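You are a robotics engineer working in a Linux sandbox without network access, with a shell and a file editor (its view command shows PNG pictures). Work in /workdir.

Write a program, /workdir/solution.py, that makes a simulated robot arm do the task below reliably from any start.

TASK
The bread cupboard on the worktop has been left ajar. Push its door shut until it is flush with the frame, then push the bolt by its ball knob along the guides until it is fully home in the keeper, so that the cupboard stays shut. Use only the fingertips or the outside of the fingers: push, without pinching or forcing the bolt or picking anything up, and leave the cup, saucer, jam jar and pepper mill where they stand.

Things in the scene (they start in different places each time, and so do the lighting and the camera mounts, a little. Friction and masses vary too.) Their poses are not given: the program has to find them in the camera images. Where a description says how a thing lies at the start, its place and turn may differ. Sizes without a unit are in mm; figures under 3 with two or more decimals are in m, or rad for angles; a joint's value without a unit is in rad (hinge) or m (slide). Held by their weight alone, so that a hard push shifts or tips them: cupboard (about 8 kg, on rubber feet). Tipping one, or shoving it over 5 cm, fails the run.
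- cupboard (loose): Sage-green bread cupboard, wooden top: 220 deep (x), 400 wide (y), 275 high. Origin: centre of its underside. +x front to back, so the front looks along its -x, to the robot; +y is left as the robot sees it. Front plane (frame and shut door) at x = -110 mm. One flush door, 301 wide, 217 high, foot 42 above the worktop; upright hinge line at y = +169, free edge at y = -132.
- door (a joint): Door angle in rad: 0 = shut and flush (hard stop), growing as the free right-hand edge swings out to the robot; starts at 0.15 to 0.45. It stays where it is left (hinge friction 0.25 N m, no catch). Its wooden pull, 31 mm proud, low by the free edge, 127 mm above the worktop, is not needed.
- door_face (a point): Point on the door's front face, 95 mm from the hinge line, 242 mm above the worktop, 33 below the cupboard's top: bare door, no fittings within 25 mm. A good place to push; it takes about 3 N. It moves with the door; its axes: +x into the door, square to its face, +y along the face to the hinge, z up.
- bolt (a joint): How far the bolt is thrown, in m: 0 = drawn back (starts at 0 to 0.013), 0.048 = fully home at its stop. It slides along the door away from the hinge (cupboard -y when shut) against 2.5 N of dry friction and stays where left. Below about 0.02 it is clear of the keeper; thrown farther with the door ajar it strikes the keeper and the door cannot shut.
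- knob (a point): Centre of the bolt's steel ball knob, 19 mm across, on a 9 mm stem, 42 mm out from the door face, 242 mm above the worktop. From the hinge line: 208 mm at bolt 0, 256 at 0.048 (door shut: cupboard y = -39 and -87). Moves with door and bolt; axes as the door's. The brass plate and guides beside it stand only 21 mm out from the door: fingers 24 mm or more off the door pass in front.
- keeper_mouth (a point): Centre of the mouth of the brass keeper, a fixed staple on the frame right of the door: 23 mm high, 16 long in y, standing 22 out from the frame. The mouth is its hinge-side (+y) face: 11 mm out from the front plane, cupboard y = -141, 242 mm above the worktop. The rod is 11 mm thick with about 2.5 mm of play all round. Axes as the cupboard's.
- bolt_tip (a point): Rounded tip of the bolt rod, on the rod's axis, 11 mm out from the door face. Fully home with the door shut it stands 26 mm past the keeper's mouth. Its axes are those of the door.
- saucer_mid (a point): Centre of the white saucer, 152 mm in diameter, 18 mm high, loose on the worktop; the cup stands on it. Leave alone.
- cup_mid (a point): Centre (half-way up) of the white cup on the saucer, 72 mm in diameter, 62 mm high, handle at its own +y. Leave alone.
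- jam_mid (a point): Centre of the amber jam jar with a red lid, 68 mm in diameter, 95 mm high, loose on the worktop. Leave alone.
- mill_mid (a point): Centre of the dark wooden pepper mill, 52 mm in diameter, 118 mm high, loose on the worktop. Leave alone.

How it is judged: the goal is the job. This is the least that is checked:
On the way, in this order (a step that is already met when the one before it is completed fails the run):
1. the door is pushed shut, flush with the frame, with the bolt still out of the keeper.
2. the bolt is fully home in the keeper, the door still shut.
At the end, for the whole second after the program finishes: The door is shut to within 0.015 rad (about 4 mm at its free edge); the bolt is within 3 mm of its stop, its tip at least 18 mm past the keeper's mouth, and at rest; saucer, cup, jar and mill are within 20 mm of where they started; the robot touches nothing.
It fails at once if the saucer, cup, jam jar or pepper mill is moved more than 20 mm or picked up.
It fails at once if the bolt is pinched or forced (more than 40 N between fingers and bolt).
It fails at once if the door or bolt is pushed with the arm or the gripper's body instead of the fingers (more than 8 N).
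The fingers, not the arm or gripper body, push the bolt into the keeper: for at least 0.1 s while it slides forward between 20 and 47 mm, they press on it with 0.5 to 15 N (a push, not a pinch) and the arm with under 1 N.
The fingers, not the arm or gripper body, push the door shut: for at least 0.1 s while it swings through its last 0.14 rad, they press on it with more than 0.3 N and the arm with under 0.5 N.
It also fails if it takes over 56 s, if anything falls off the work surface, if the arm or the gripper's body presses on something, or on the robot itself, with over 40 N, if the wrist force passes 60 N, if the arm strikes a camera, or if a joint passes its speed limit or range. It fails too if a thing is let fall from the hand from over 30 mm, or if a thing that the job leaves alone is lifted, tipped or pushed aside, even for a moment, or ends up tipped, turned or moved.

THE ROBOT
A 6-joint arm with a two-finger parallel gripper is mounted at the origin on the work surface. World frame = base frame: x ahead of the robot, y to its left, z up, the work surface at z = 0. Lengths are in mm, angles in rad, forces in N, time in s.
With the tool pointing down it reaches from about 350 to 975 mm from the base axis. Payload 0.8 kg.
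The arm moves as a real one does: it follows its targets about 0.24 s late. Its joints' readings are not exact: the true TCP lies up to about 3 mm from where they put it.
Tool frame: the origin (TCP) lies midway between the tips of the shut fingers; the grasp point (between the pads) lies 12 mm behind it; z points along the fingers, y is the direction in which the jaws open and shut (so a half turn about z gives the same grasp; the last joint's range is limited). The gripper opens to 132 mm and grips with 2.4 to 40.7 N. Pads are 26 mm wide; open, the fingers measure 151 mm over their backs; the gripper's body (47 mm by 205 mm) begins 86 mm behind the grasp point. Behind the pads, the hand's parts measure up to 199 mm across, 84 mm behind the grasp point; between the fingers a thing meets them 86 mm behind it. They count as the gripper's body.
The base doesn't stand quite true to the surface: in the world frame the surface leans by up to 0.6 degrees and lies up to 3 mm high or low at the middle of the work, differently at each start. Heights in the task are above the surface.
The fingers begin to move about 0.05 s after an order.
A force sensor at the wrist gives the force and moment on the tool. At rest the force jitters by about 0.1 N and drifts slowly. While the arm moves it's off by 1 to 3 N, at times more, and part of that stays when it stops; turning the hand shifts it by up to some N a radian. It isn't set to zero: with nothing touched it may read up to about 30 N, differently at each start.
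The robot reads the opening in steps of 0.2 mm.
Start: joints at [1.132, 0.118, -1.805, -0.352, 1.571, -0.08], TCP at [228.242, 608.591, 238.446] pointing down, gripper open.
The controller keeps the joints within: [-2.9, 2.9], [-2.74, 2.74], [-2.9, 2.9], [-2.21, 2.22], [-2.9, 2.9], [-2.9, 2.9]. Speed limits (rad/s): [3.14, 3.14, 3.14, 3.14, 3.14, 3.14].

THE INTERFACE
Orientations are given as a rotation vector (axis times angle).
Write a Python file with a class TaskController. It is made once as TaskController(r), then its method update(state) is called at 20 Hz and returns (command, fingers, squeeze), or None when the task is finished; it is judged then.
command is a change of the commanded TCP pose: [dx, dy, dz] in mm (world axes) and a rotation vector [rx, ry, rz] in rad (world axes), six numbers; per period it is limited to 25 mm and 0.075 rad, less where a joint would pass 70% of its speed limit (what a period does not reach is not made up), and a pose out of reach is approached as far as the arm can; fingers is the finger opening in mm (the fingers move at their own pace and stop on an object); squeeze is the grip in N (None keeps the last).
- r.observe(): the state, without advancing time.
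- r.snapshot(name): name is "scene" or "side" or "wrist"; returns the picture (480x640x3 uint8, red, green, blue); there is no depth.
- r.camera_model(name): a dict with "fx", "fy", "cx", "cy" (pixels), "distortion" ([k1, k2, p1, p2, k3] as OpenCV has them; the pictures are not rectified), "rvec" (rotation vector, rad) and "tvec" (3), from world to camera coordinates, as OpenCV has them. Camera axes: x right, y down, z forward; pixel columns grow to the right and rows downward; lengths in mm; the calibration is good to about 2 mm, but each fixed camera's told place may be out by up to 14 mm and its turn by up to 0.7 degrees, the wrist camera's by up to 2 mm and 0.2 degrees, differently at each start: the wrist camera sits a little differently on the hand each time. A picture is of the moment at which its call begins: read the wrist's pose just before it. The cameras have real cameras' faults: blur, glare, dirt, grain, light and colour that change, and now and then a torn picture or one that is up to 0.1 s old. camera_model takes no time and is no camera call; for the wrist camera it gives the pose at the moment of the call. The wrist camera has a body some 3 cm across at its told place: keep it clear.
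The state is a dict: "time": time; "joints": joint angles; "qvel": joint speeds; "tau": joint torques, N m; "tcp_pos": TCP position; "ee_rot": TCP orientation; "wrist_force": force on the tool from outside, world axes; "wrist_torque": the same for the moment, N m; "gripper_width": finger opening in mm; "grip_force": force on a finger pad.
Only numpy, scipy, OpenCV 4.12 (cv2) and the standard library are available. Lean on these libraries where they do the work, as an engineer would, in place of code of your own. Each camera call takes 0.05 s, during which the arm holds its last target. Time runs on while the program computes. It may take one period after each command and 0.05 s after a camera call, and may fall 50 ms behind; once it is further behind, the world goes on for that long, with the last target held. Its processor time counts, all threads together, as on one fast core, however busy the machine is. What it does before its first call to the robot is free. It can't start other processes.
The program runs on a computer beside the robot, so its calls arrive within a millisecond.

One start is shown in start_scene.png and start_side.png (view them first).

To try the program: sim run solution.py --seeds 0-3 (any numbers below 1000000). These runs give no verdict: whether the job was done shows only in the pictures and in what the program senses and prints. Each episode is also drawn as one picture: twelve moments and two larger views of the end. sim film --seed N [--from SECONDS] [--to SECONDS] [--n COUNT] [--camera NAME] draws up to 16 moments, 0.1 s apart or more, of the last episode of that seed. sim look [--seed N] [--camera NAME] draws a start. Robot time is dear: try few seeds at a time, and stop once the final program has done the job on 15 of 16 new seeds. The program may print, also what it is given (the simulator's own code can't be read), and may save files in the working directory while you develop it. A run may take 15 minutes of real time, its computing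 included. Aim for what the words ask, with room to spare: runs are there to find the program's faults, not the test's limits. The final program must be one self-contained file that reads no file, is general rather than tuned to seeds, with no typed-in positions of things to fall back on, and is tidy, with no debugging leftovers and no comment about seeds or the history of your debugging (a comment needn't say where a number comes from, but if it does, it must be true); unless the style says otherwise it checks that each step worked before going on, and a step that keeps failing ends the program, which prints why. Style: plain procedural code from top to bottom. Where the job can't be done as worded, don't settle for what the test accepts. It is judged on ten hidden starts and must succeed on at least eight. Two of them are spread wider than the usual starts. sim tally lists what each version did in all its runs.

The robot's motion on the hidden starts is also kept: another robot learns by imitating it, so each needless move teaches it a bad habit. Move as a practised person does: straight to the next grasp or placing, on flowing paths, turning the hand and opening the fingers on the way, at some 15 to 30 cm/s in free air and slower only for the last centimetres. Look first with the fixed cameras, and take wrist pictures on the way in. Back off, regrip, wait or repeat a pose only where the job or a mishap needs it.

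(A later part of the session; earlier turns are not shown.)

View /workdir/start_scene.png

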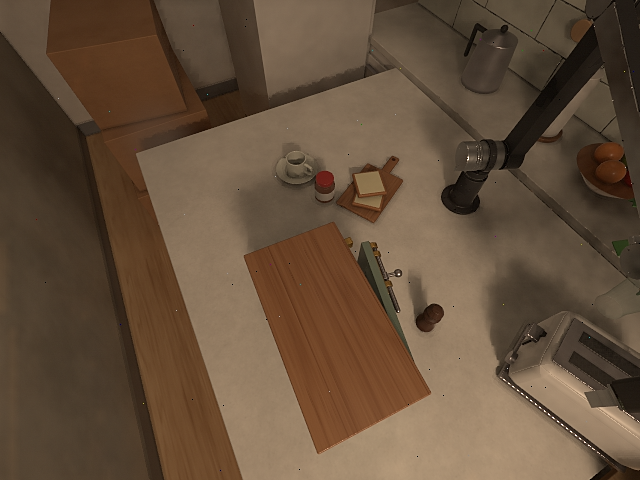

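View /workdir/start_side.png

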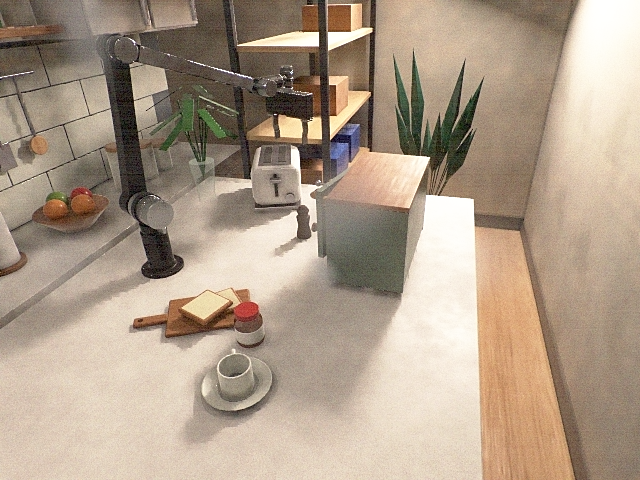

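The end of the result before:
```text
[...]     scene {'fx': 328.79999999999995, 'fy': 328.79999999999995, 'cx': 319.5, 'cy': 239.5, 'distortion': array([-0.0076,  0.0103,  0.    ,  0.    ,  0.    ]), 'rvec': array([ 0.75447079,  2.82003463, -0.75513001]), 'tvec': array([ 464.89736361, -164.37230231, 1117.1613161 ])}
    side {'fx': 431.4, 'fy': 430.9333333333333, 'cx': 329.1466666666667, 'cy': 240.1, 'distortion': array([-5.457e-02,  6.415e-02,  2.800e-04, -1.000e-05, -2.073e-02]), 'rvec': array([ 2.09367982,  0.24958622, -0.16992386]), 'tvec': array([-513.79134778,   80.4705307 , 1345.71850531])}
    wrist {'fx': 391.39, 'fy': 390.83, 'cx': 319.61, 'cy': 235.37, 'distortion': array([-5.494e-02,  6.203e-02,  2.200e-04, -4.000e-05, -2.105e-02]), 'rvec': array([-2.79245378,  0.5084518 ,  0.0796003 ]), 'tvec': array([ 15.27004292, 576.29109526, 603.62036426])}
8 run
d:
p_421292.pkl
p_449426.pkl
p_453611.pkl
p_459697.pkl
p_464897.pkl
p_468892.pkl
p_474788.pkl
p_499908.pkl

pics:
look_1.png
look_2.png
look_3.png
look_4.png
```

```bash
cd /workdir; cat > t1.py <<'E'
import pickle,glob,numpy as np,cv2
from scipy.spatial.transform import Rotation as Ro
np.set_printoptions(precision=3,suppress=True)
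a=[];b=[]
for f in sorted(glob.glob('d/p_*.pkl')):
    d=pickle.load(open(f,'rb'))
    a.append(d['scene'][1]);b.append(d['side'][1])
    for n in('scene','side','wrist'):
        m=d[n][0];R=Ro.from_rotvec(m['rvec']).as_matrix();C=-R.T@m['tvec']
        if n!='wrist':print(n,C,end=' ')
    Rt=Ro.from_rotvec(d['st']['ee_rot']).as_matrix()
    print();print(Rt.T@(C-d['st']['tcp_pos']),(Rt.T@R.T).ravel())
print(Rt)
for n,x in(('a',a),('b',b)):
    cv2.imwrite(f'd/{n}.png',np.vstack([np.hstack(x[:3]),np.hstack(x[3:6]),np.hstack(x[6:]+[x[0]*0])])[:,:,::-1])
E
python3 t1.py
```

View /workdir/d/a.png

View /workdir/d/b.png

```text
scene [779.443 417.182 915.19 ] side [ 829.37  -964.165  757.789] 
[  82.988  -14.78  -166.854] [-0.001 -0.958 -0.287  1.    -0.    -0.001  0.    -0.287  0.958]
scene [773.642 373.181 880.99 ] side [ 816.117 -934.072  738.356] 
[  82.575  -14.805 -165.141] [-0.001 -0.957 -0.291  1.    -0.    -0.001  0.001 -0.291  0.957]
scene [759.846 388.849 932.401] side [ 810.686 -952.342  720.997] 
[  82.981  -14.775 -166.832] [-0.001 -0.958 -0.287  1.    -0.    -0.001  0.    -0.287  0.958]
scene [770.069 391.639 921.02 ] side [ 812.768 -940.052  742.415] 
[  82.211  -14.906 -162.96 ] [-0.001 -0.955 -0.295  1.    -0.    -0.001  0.001 -0.295  0.955]
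scene [745.703 377.977 890.089] side [ 787.398 -953.559  743.064] 
[  83.002  -14.792 -167.018] [-0.001 -0.958 -0.287  1.    -0.    -0.     0.    -0.287  0.958]
scene [774.229 401.737 907.096] side [ 807.926 -931.75   757.128] 
[  83.002  -14.785 -167.016] [-0.001 -0.958 -0.287  1.    -0.    -0.     0.    -0.287  0.958]
scene [769.241 390.388 908.35 ] side [ 782.717 -918.882  725.559] 
[  82.212  -14.823 -162.966] [-0.001 -0.955 -0.295  1.    -0.    -0.001  0.001 -0.295  0.955]
scene [770.106 378.323 913.969] side [ 788.059 -944.207  739.496] 
[  83.004  -14.803 -167.013] [-0.001 -0.958 -0.287  1.    -0.    -0.     0.    -0.287  0.958]
[[ 0.35   0.937 -0.01 ]
 [ 0.937 -0.35  -0.013]
 [-0.016 -0.005 -1.   ]]
```

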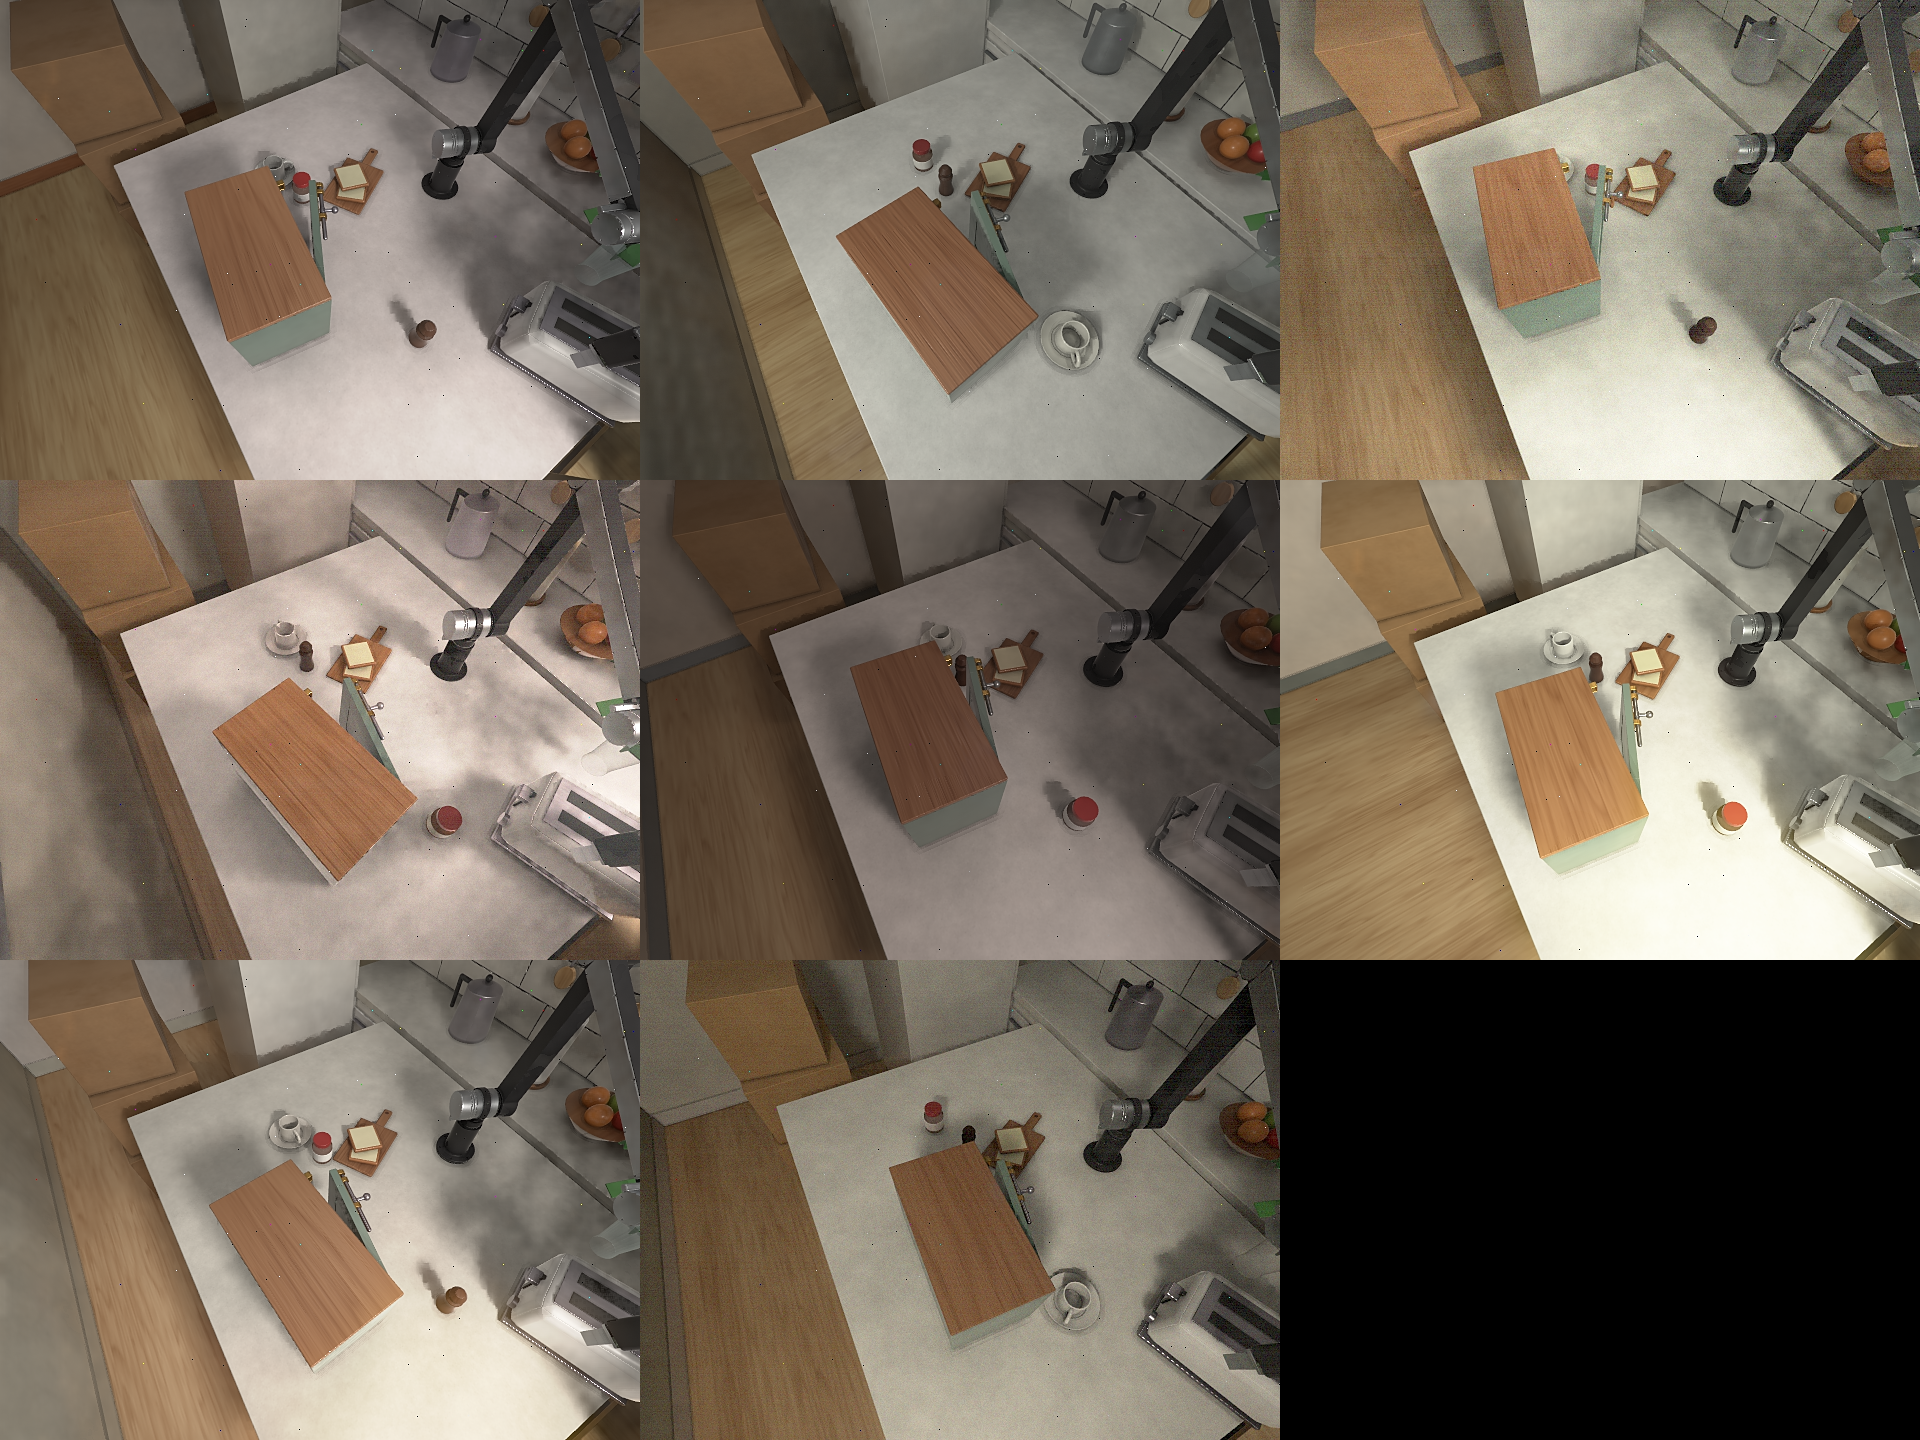

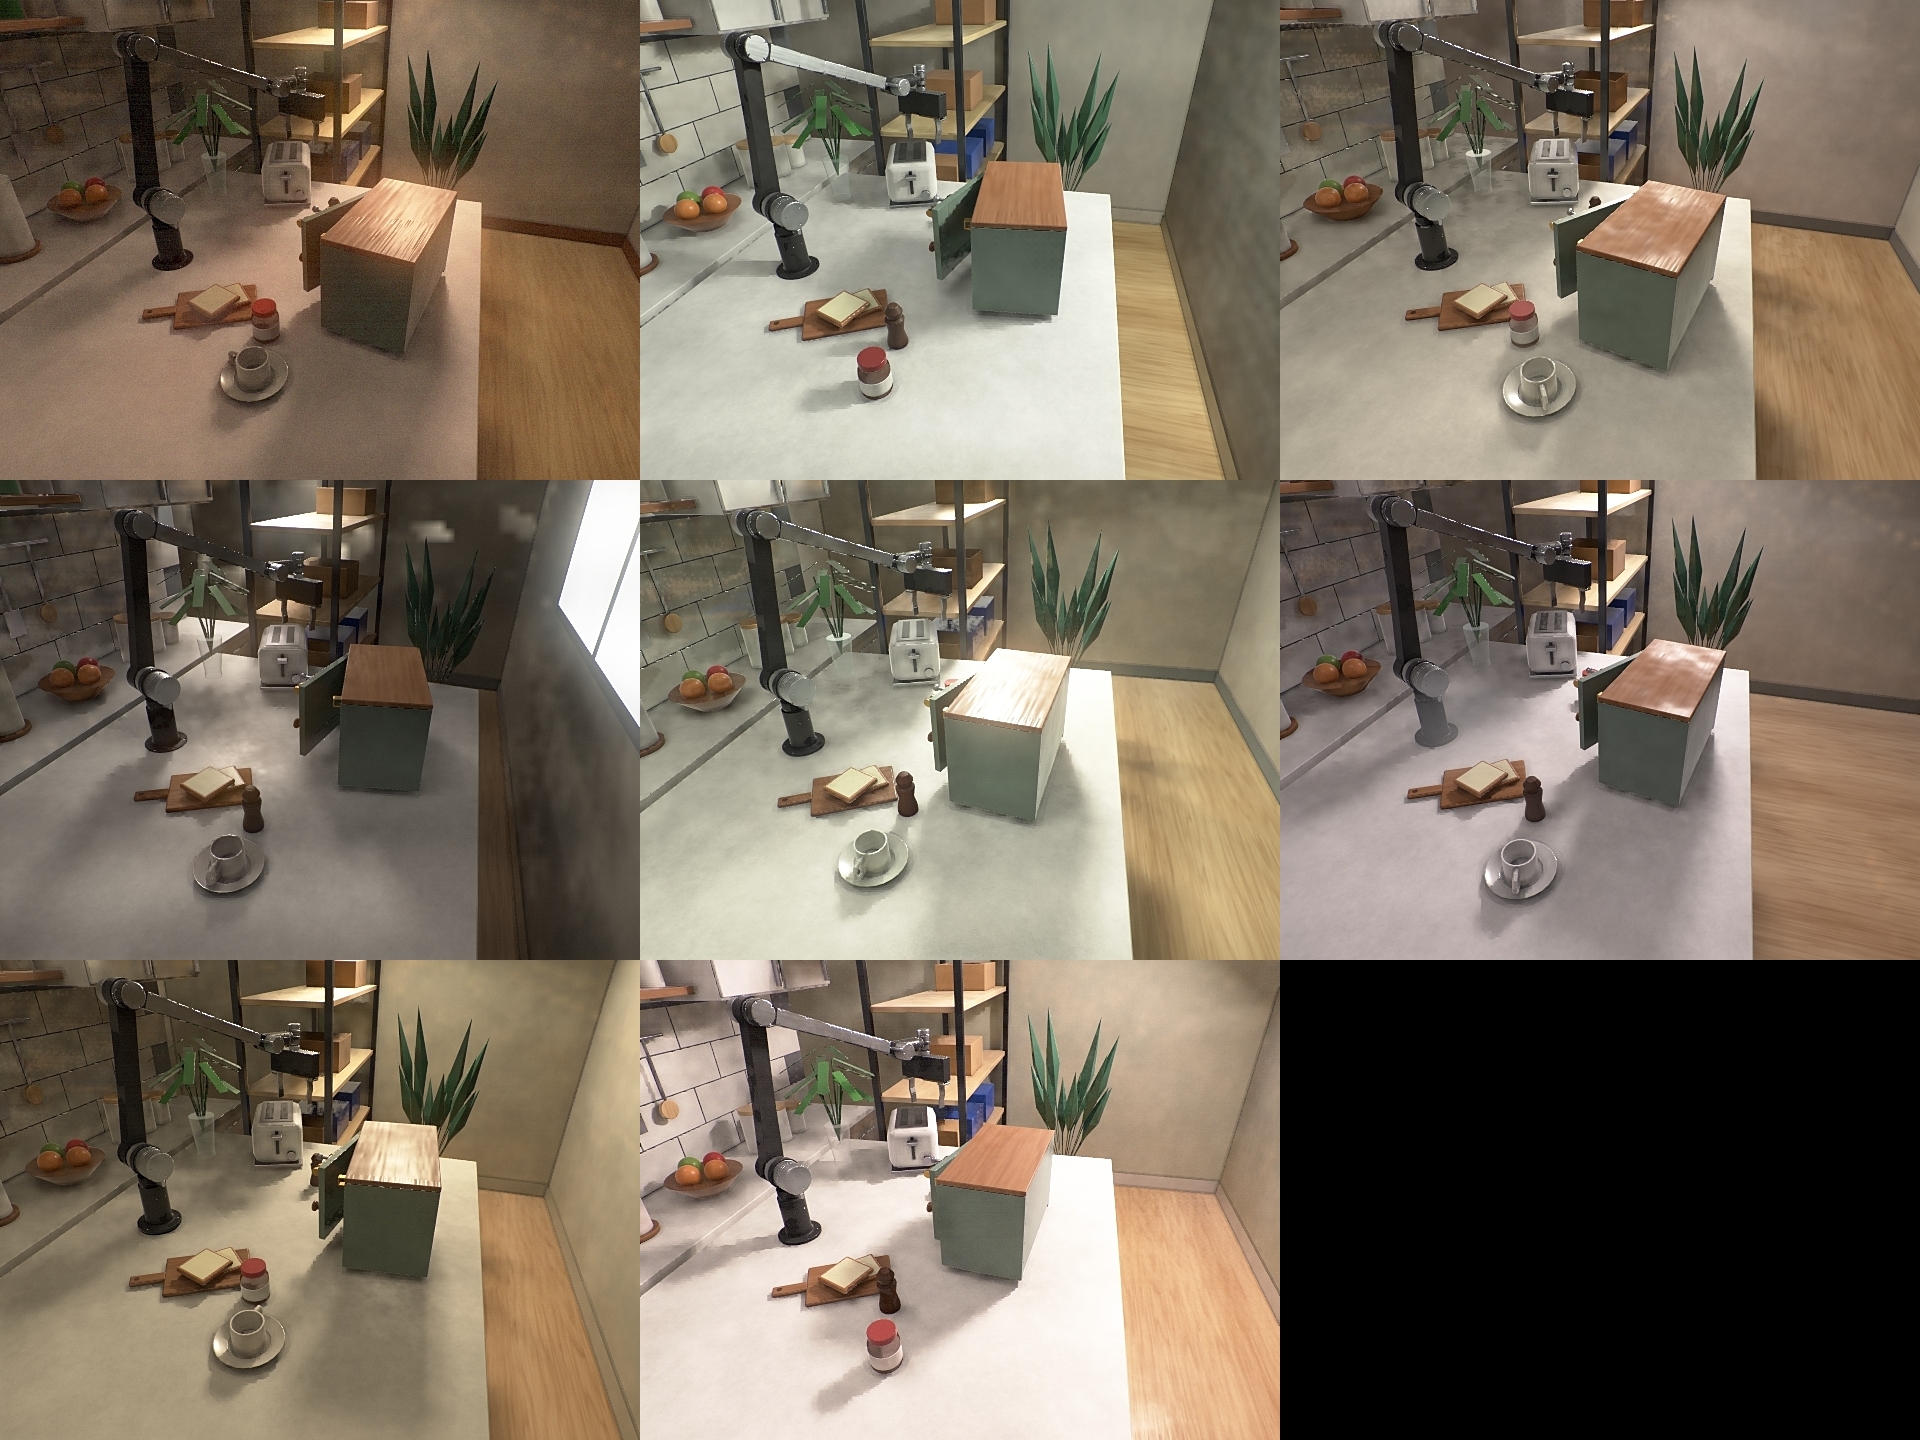

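```bash
cd /workdir; cat > t2.py <<'E'
import pickle,glob,numpy as np,cv2,time
from scipy.spatial.transform import Rotation as Ro
from scipy.optimize import least_squares
np.set_printoptions(precision=3,suppress=True)
def project(cam,P):
    K=np.array([[cam['fx'],0,cam['cx']],[0,cam['fy'],cam['cy']],[0,0,1]])
    return cv2.projectPoints(np.asarray(P,float).reshape(-1,3),cam['rvec'],cam['tvec'],K,cam['distortion'])[0].reshape(np.shape(P)[:-1]+(2,)).astype(np.float32)
rows=[]
for f in sorted(glob.glob('d/p_*.pkl')):
    d=pickle.load(open(f,'rb'))
    cam,im=d['scene']
    X,Y=np.meshgrid(np.arange(400,900,1.),np.arange(-300,400,1.))
    uv=project(cam,np.dstack([X,Y,X*0+275]))
    w=cv2.remap(im,uv,None,cv2.INTER_CUBIC)
    g=cv2.GaussianBlur(w.astype(np.float32),(0,0),1.5)+4
    wood=np.log(g[...,0]/g[...,1])
    m=(wood>0.27).astype(np.uint8);m=cv2.morphologyEx(m,cv2.MORPH_OPEN,np.ones((31,31)))
    c=max(cv2.findContours(m,0,1)[0],key=cv2.contourArea);print(cv2.minAreaRect(c+np.array([400,-300])))
    rows.append(np.vstack([w[:,:,::-1],cv2.cvtColor(np.clip(wood*400+40,0,255).astype(np.uint8),8)]))
cv2.imwrite('d/a.png',np.hstack(rows[:4]))
cv2.imwrite('d/b.png',np.hstack(rows[4:]))
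E
python3 t2.py
```

View /workdir/d/a.png

```text
((693.0511474609375, 2.8099365234375), (406.4099426269531, 221.536376953125), 80.64210510253906)
((676.6419677734375, 121.6793212890625), (215.10879516601562, 389.4227600097656), 6.632514476776123)
((685.8865966796875, -61.24952697753906), (403.8685302734375, 213.6217041015625), 83.97731018066406)
((655.8672485351562, 163.52264404296875), (223.312255859375, 400.7035217285156), 11.653840065002441)
((642.9153442382812, 22.276123046875), (397.64361572265625, 220.78269958496094), 83.33334350585938)
((689.4808349609375, 99.03715515136719), (385.9197692871094, 213.36380004882812), 80.3802719116211)
((683.7752075195312, 145.6575927734375), (215.41995239257812, 392.5289001464844), 4.834405899047852)
((612.6786499023438, 112.35768127441406), (399.09881591796875, 217.8001251220703), 85.66769409179688)
```

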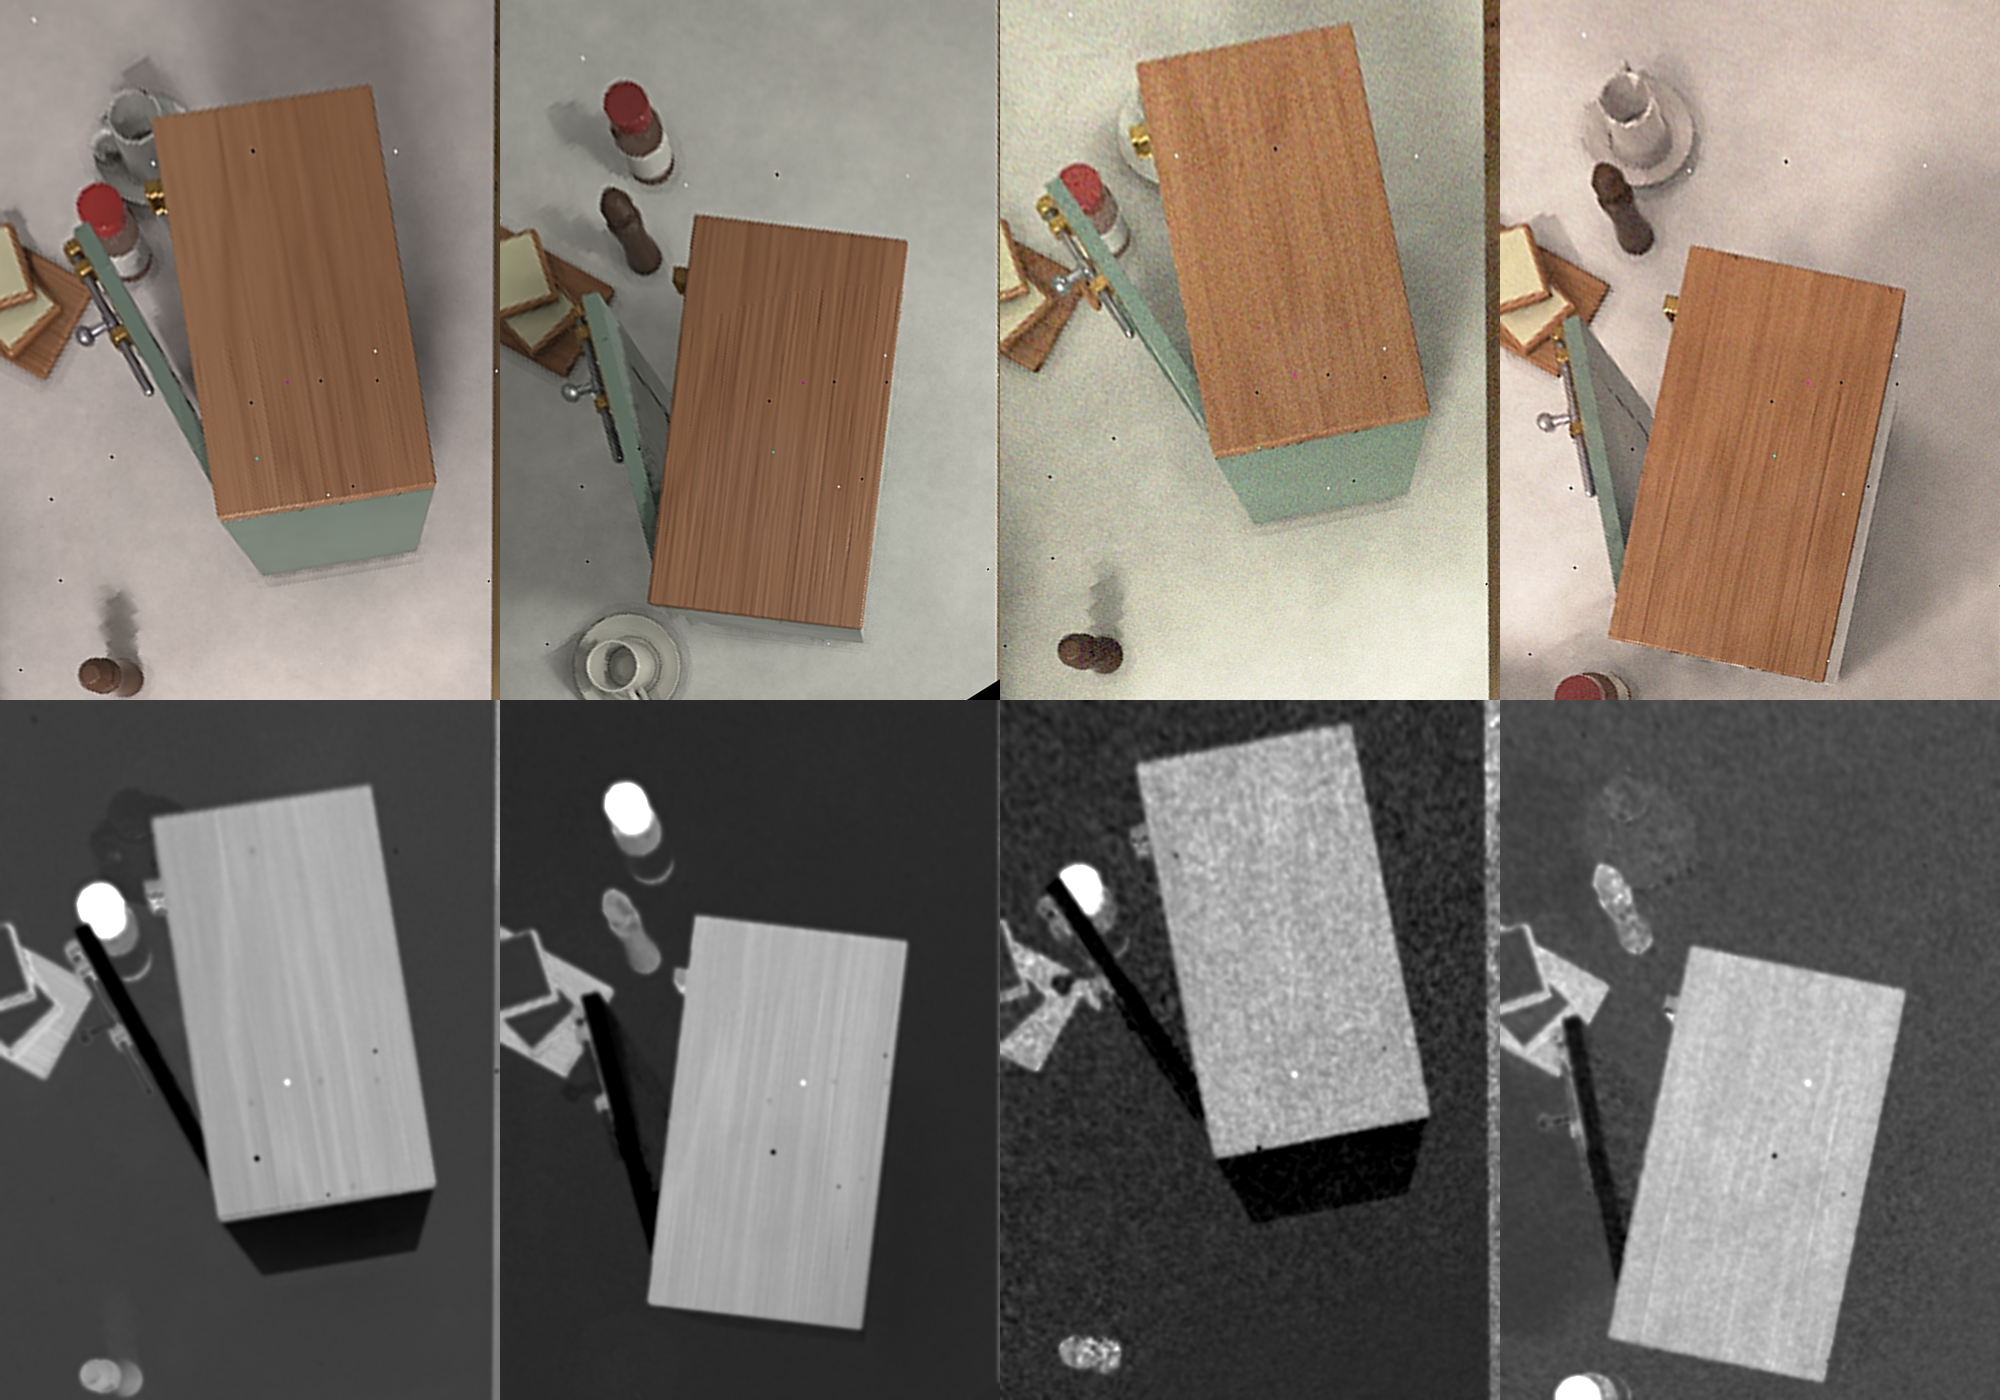

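```bash
cd /workdir; cat > vis.py <<'E'
import cv2
import numpy as np
from scipy.optimize import least_squares
from scipy.spatial.transform import Rotation

cv2.setNumThreads(1)
HALF_DEPTH, HALF_WIDTH, TOP_Z = 110.0, 200.0, 275.0
HINGE_Y, DOOR_WIDTH, DOOR_TOP_Z = 169.0, 301.0, 259.0
BOLT_Z = 242.0

def turn(yaw):
    return Rotation.from_euler("z", yaw).as_matrix()

def to_world(pose, points):
    return np.asarray(points, float) @ turn(pose[2]).T + [pose[0], pose[1], 0.0]

def to_cupboard(pose, points):
    return (np.asarray(points, float) - [pose[0], pose[1], 0.0]) @ turn(pose[2])

def on_door(angle, along, out, z):
    s, c = np.sin(angle), np.cos(angle)
    return np.stack(np.broadcast_arrays(-HALF_DEPTH - along * s - out * c, HINGE_Y - along * c + out * s, z), -1)

def project(cam,P):
    K=np.array([[cam['fx'],0,cam['cx']],[0,cam['fy'],cam['cy']],[0,0,1]])
    return cv2.projectPoints(np.asarray(P,float).reshape(-1,3),cam['rvec'],cam['tvec'],K,cam['distortion'])[0].reshape(np.shape(P)[:-1]+(2,)).astype(np.float32)

def redness(im):
    g = cv2.GaussianBlur(cv2.medianBlur(im,3).astype(np.float32), (0, 0), 0.8) + 4
    return np.log(g[..., 0] / g[..., 1])

def sample(img, cam, P):
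    return cv2.remap(img, project(cam, P), None, cv2.INTER_LINEAR, borderValue=np.nan)

def find_top(cam, red):
    step=5.
    gx,gy=np.meshgrid(np.arange(200,1150,step),np.arange(-650,650,step))
    plan=np.nan_to_num(sample(red,cam,np.dstack([gx,gy,gx*0+TOP_Z])))
    u,v=np.meshgrid(*[np.arange(-260,261,step)]*2)
    best=(-1,)
    for yaw in np.arange(-0.8,0.81,0.04):
        x=u*np.cos(yaw)+v*np.sin(yaw);y=-u*np.sin(yaw)+v*np.cos(yaw)
        d=np.maximum(abs(x)-HALF_DEPTH,abs(y)-HALF_WIDTH)
        t=((d<0)*1.0).astype(np.float32)
        sc=cv2.matchTemplate(plan,np.where(d<0,1/(d<0).sum(),np.where(d<25,-1/((d>=0)&(d<25)).sum(),0)).astype(np.float32),cv2.TM_CCORR)
        _,m,_,(i,j)=cv2.minMaxLoc(sc)
        if m>best[0]: best=(m,np.array([gx[j+52,i+52],gy[j+52,i+52],yaw]))
    return best

def find_door(cam,red,pose):
    angles=np.arange(0.08,0.65,0.005)
    a=angles[:,None];al=np.linspace(150,290,30)[None]
    def strip(o): return np.mean([sample(red,cam,to_world(pose,on_door(a,al,k,DOOR_TOP_Z))) for k in o],0)
    sc=np.median(strip([4,7,10])-strip([-4,-7,-10]),1)
    return angles[np.nanargmax(sc)],np.nanmax(sc)
E
cat > t3.py <<'E'
from vis import *
import pickle,glob,time
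for f in sorted(glob.glob('d/p_*.pkl')):
    d=pickle.load(open(f,'rb'));cam,im=d['scene'];t=time.time()
    red=redness(im);s,p=find_top(cam,red);print(s,p,find_door(cam,red,p),time.time()-t)
E
python3 t3.py
cat > rec.py <<'E'

import pickle as _pk
class _R:
    def __init__(s,r): s.r=r; s.pics=[]
    def observe(s): return s.r.observe()
    def camera_model(s,n): return s.r.camera_model(n)
    def snapshot(s,n):
        st=s.r.observe();c=s.r.camera_model(n);im=s.r.snapshot(n);s.pics.append((n,st,c,im));return im
_TC=TaskController
class TaskController:
    def __init__(s,r):
        s.r=_R(r);s.log=[];s.key=int(abs(r.camera_model('scene')['tvec'][0])*1000);print('key',s.key);s.c=_TC(s.r)
    def update(s,st):
        try: o=s.c.update(st)
        except Exception:
            import traceback;print(traceback.format_exc());o=None
        s.log.append((st,o))
        if o is None:
            for n in ('scene','wrist'): s.r.snapshot(n)
            _pk.dump((s.log,s.r.pics),open(f'/workdir/d/r_{s.key}.pkl','wb'))
        return o
E
cat > ex1.py <<'E'
class TaskController:
    def __init__(s,r): s.r=r; s.g=s.run()
    def update(s,st): return next(s.g,None)
    def go(s,p,R,T,pics=0,arc=0):
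        p0,R0=s.p.copy(),s.R;t0=s.r.observe()['time'];k=0
        while True:
            u=min(1,(s.r.observe()['time']+.05-t0)/T);w=u*u*(3-2*u)
            pn=p0+(p-p0)*w+[0,0,arc*np.sin(np.pi*w)];Rn=Rotation.from_rotvec((R*R0.inv()).as_rotvec()*w)*R0
            d=pn-s.p;d*=min(1,24/max(1e-9,np.linalg.norm(d)))
            c=np.r_[d,(Rn*s.R.inv()).as_rotvec()];s.p=s.p+d;s.R=Rn
            yield c,0,10
            k+=1
            if pics and k%pics==0 and u>.45: s.r.snapshot('wrist')
            if u>=1:break
    def hold(s,n):
        for i in range(n): yield np.zeros(6),0,10
    def push(s,d,v,L,F):
        f0=s.r.observe()['wrist_force'];p0=s.p.copy()
        while np.linalg.norm(s.p-p0)<L:
            if -(s.r.observe()['wrist_force']-f0)@d>F:print('force',s.r.observe()['time']);break
            s.p=s.p+d*v*.05;yield np.r_[d*v*.05,0,0,0],0,10
    def run(s):
        r=s.r;st=r.observe();s.p=st['tcp_pos'].copy();s.R=Rotation.from_rotvec(st['ee_rot'])
        cam=r.camera_model('scene');red=redness(r.snapshot('scene'));_,pose=find_top(cam,red);ang,_=find_door(cam,red,pose);print(pose,ang)
        R=Rotation.from_euler('z',pose[2])*Rotation.from_euler('y',-.44)*Rotation.from_euler('x',np.pi)
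        p=to_world(pose,on_door(ang,95,45,242))
        yield from s.go(p,R,3.5,4,70)
        yield from s.hold(20);r.snapshot('wrist');r.snapshot('side')
        print(s.p,r.observe())
        d=turn(pose[2])[:,0]
        yield from s.push(d,20,130,8)
        yield from s.hold(20);r.snapshot('wrist');r.snapshot('side');r.snapshot('scene')
        yield from s.go(s.p-d*42,R,1)
        yield from s.hold(10);r.snapshot('wrist')
        yield from s.go(s.p-turn(pose[2])[:,1]*60,R,1)
        yield from s.hold(10);r.snapshot('wrist')
E
cat vis.py ex1.py rec.py > dev.py; sim run dev.py --seeds 1
```

```text
0.26230746507644653 [ 6.95e+02  5.00e+00 -1.60e-01] (np.float64(0.35000000000000026), np.float32(0.22693527)) 0.048006296157836914
0.31359368562698364 [6.75e+02 1.20e+02 1.20e-01] (np.float64(0.35500000000000026), np.float32(0.15815923)) 0.04051661491394043
0.31046557426452637 [ 6.8e+02 -6.0e+01 -2.0e-01] (np.float64(0.3800000000000003), np.float32(0.19431548)) 0.04071235656738281
0.278117835521698 [6.55e+02 1.65e+02 2.00e-01] (np.float64(0.3950000000000003), np.float32(0.1878222)) 0.04142284393310547
0.280727744102478 [ 6.45e+02  2.50e+01 -1.20e-01] (np.float64(0.24000000000000016), np.float32(0.21044266)) 0.04132580757141113
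0.2934201955795288 [ 6.9e+02  1.0e+02 -1.6e-01] (np.float64(0.3100000000000002), np.float32(0.200438)) 0.04148459434509277
0.25797799229621887 [6.85e+02 1.45e+02 8.00e-02] (np.float64(0.25000000000000017), np.float32(0.2014798)) 0.04186367988586426
0.27751678228378296 [ 6.1e+02  1.1e+02 -8.0e-02] (np.float64(0.15500000000000008), np.float32(0.22196934)) 0.03956317901611328
seed 1: ran (13.2 s)
  peaks (forces smoothed over 0.04 s; joint_speed as a share of its limit): {'wrist_N': 30.31, 'joint_speed': 0.24}
  printed:
    key 449426
    [6.75e+02 1.20e+02 1.20e-01] 0.35500000000000026
    [479.67645804 192.70538858 242.        ] {'time': 4.65, 'joints': array([ 0.33289604, -0.30302017, -2.38290089, -0.96554661,  1.47044971,
            0.19633727]), 'qvel': array([-0.00048069,  0.00076607, -0.00115999,  0.00014446,  0.00102124,
            0.00017439]), 'tau': array([-1.52069192, -1.27487279,  7.18278148, -2.74665106,  0.04915664,
            0.05257524]), 'tcp_pos': array([487.12152707, 198.72716084, 251.94351808]), 'ee_rot': array([-3.02858788, -0.17164984, -0.71986909]), 'wrist_force': array([-3.46795472, -5.26702385, -3.59085103]), 'wrist_torque': array([-0.04556275,  0.31919593, -0.10658174]), 'grip_force': 0.0, 'gripper_width': 0.402}
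    force 7.55
seed 1 drawn, picture: /workdir/pics/film_9_1.png
1 run
```

View /workdir/pics/film_9_1.png

```bash
cd /workdir; cat > show.py <<'E'
import pickle,sys,numpy as np,cv2
from scipy.spatial.transform import Rotation as Ro
np.set_printoptions(precision=1,suppress=True,linewidth=200)
log,pics=pickle.load(open(f'd/r_{sys.argv[1]}.pkl','rb'))
c=log[0][0]['tcp_pos'].copy()
for st,o in log[::1]:
    print('%.2f'%st['time'],c,st['tcp_pos'],st['wrist_force'],np.round(st['tau'],1),np.degrees(st['ee_rot']))
    if o is not None:c=c+o[0][:3]
ims=[]
for n,st,cam,im in pics:
    if n=='wrist':
        im=im[:,:,::-1].copy();cv2.putText(im,'%.2f'%st['time'],(5,25),0,.8,(0,0,255),2);ims.append(im)
ims=ims[-12:]
while len(ims)%3:ims.append(ims[0]*0)
cv2.imwrite('d/a.png',np.vstack([np.hstack(ims[i:i+3]) for i in range(0,len(ims),3)]))
E
python3 show.py 449426 | cut -c1-130
```

View /workdir/d/a.png

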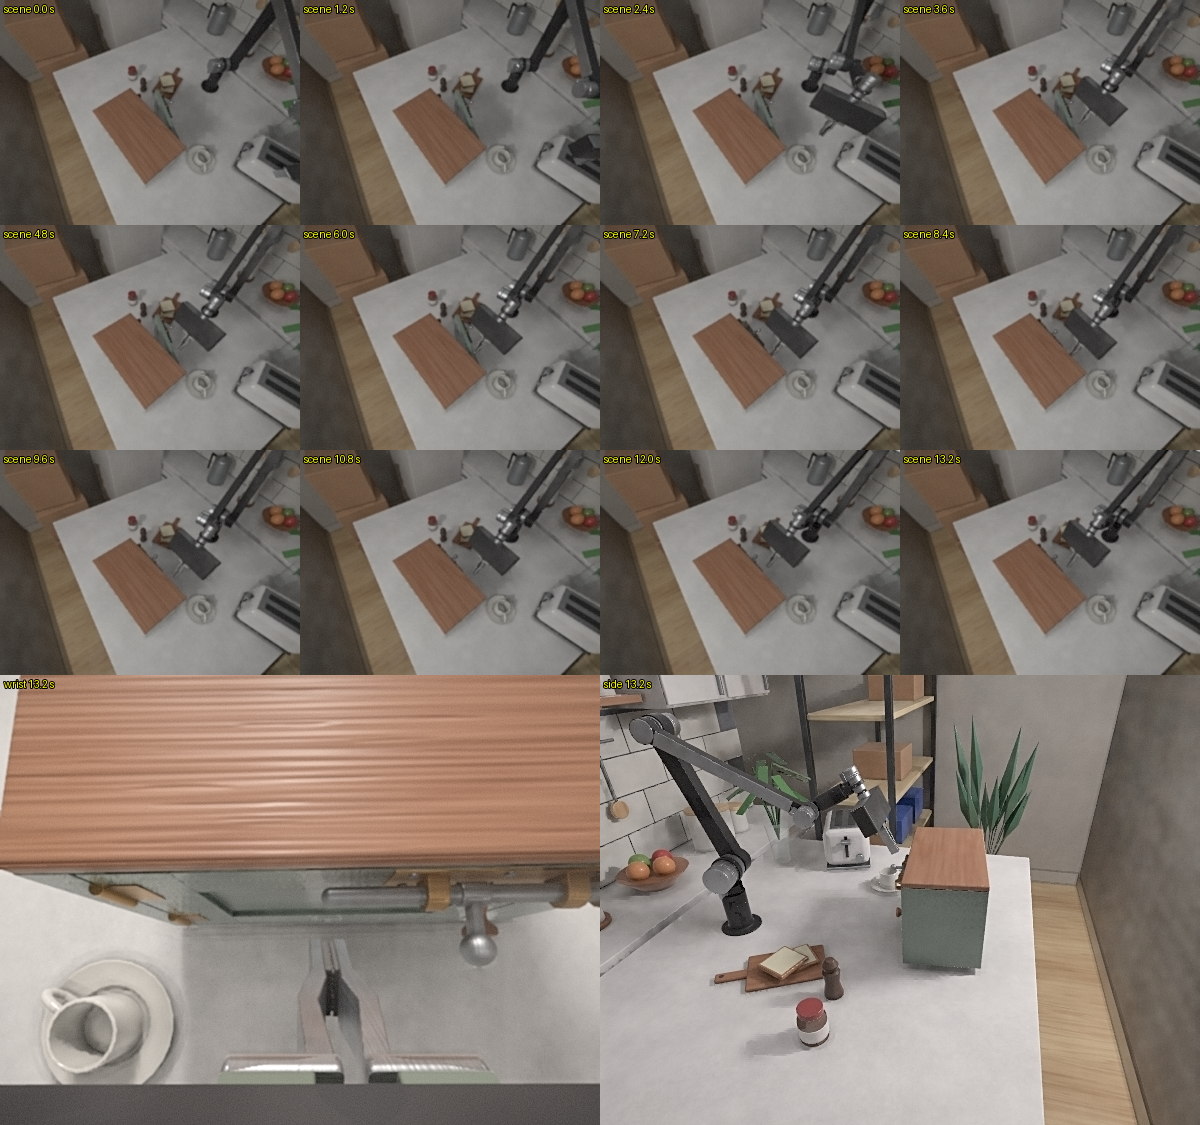

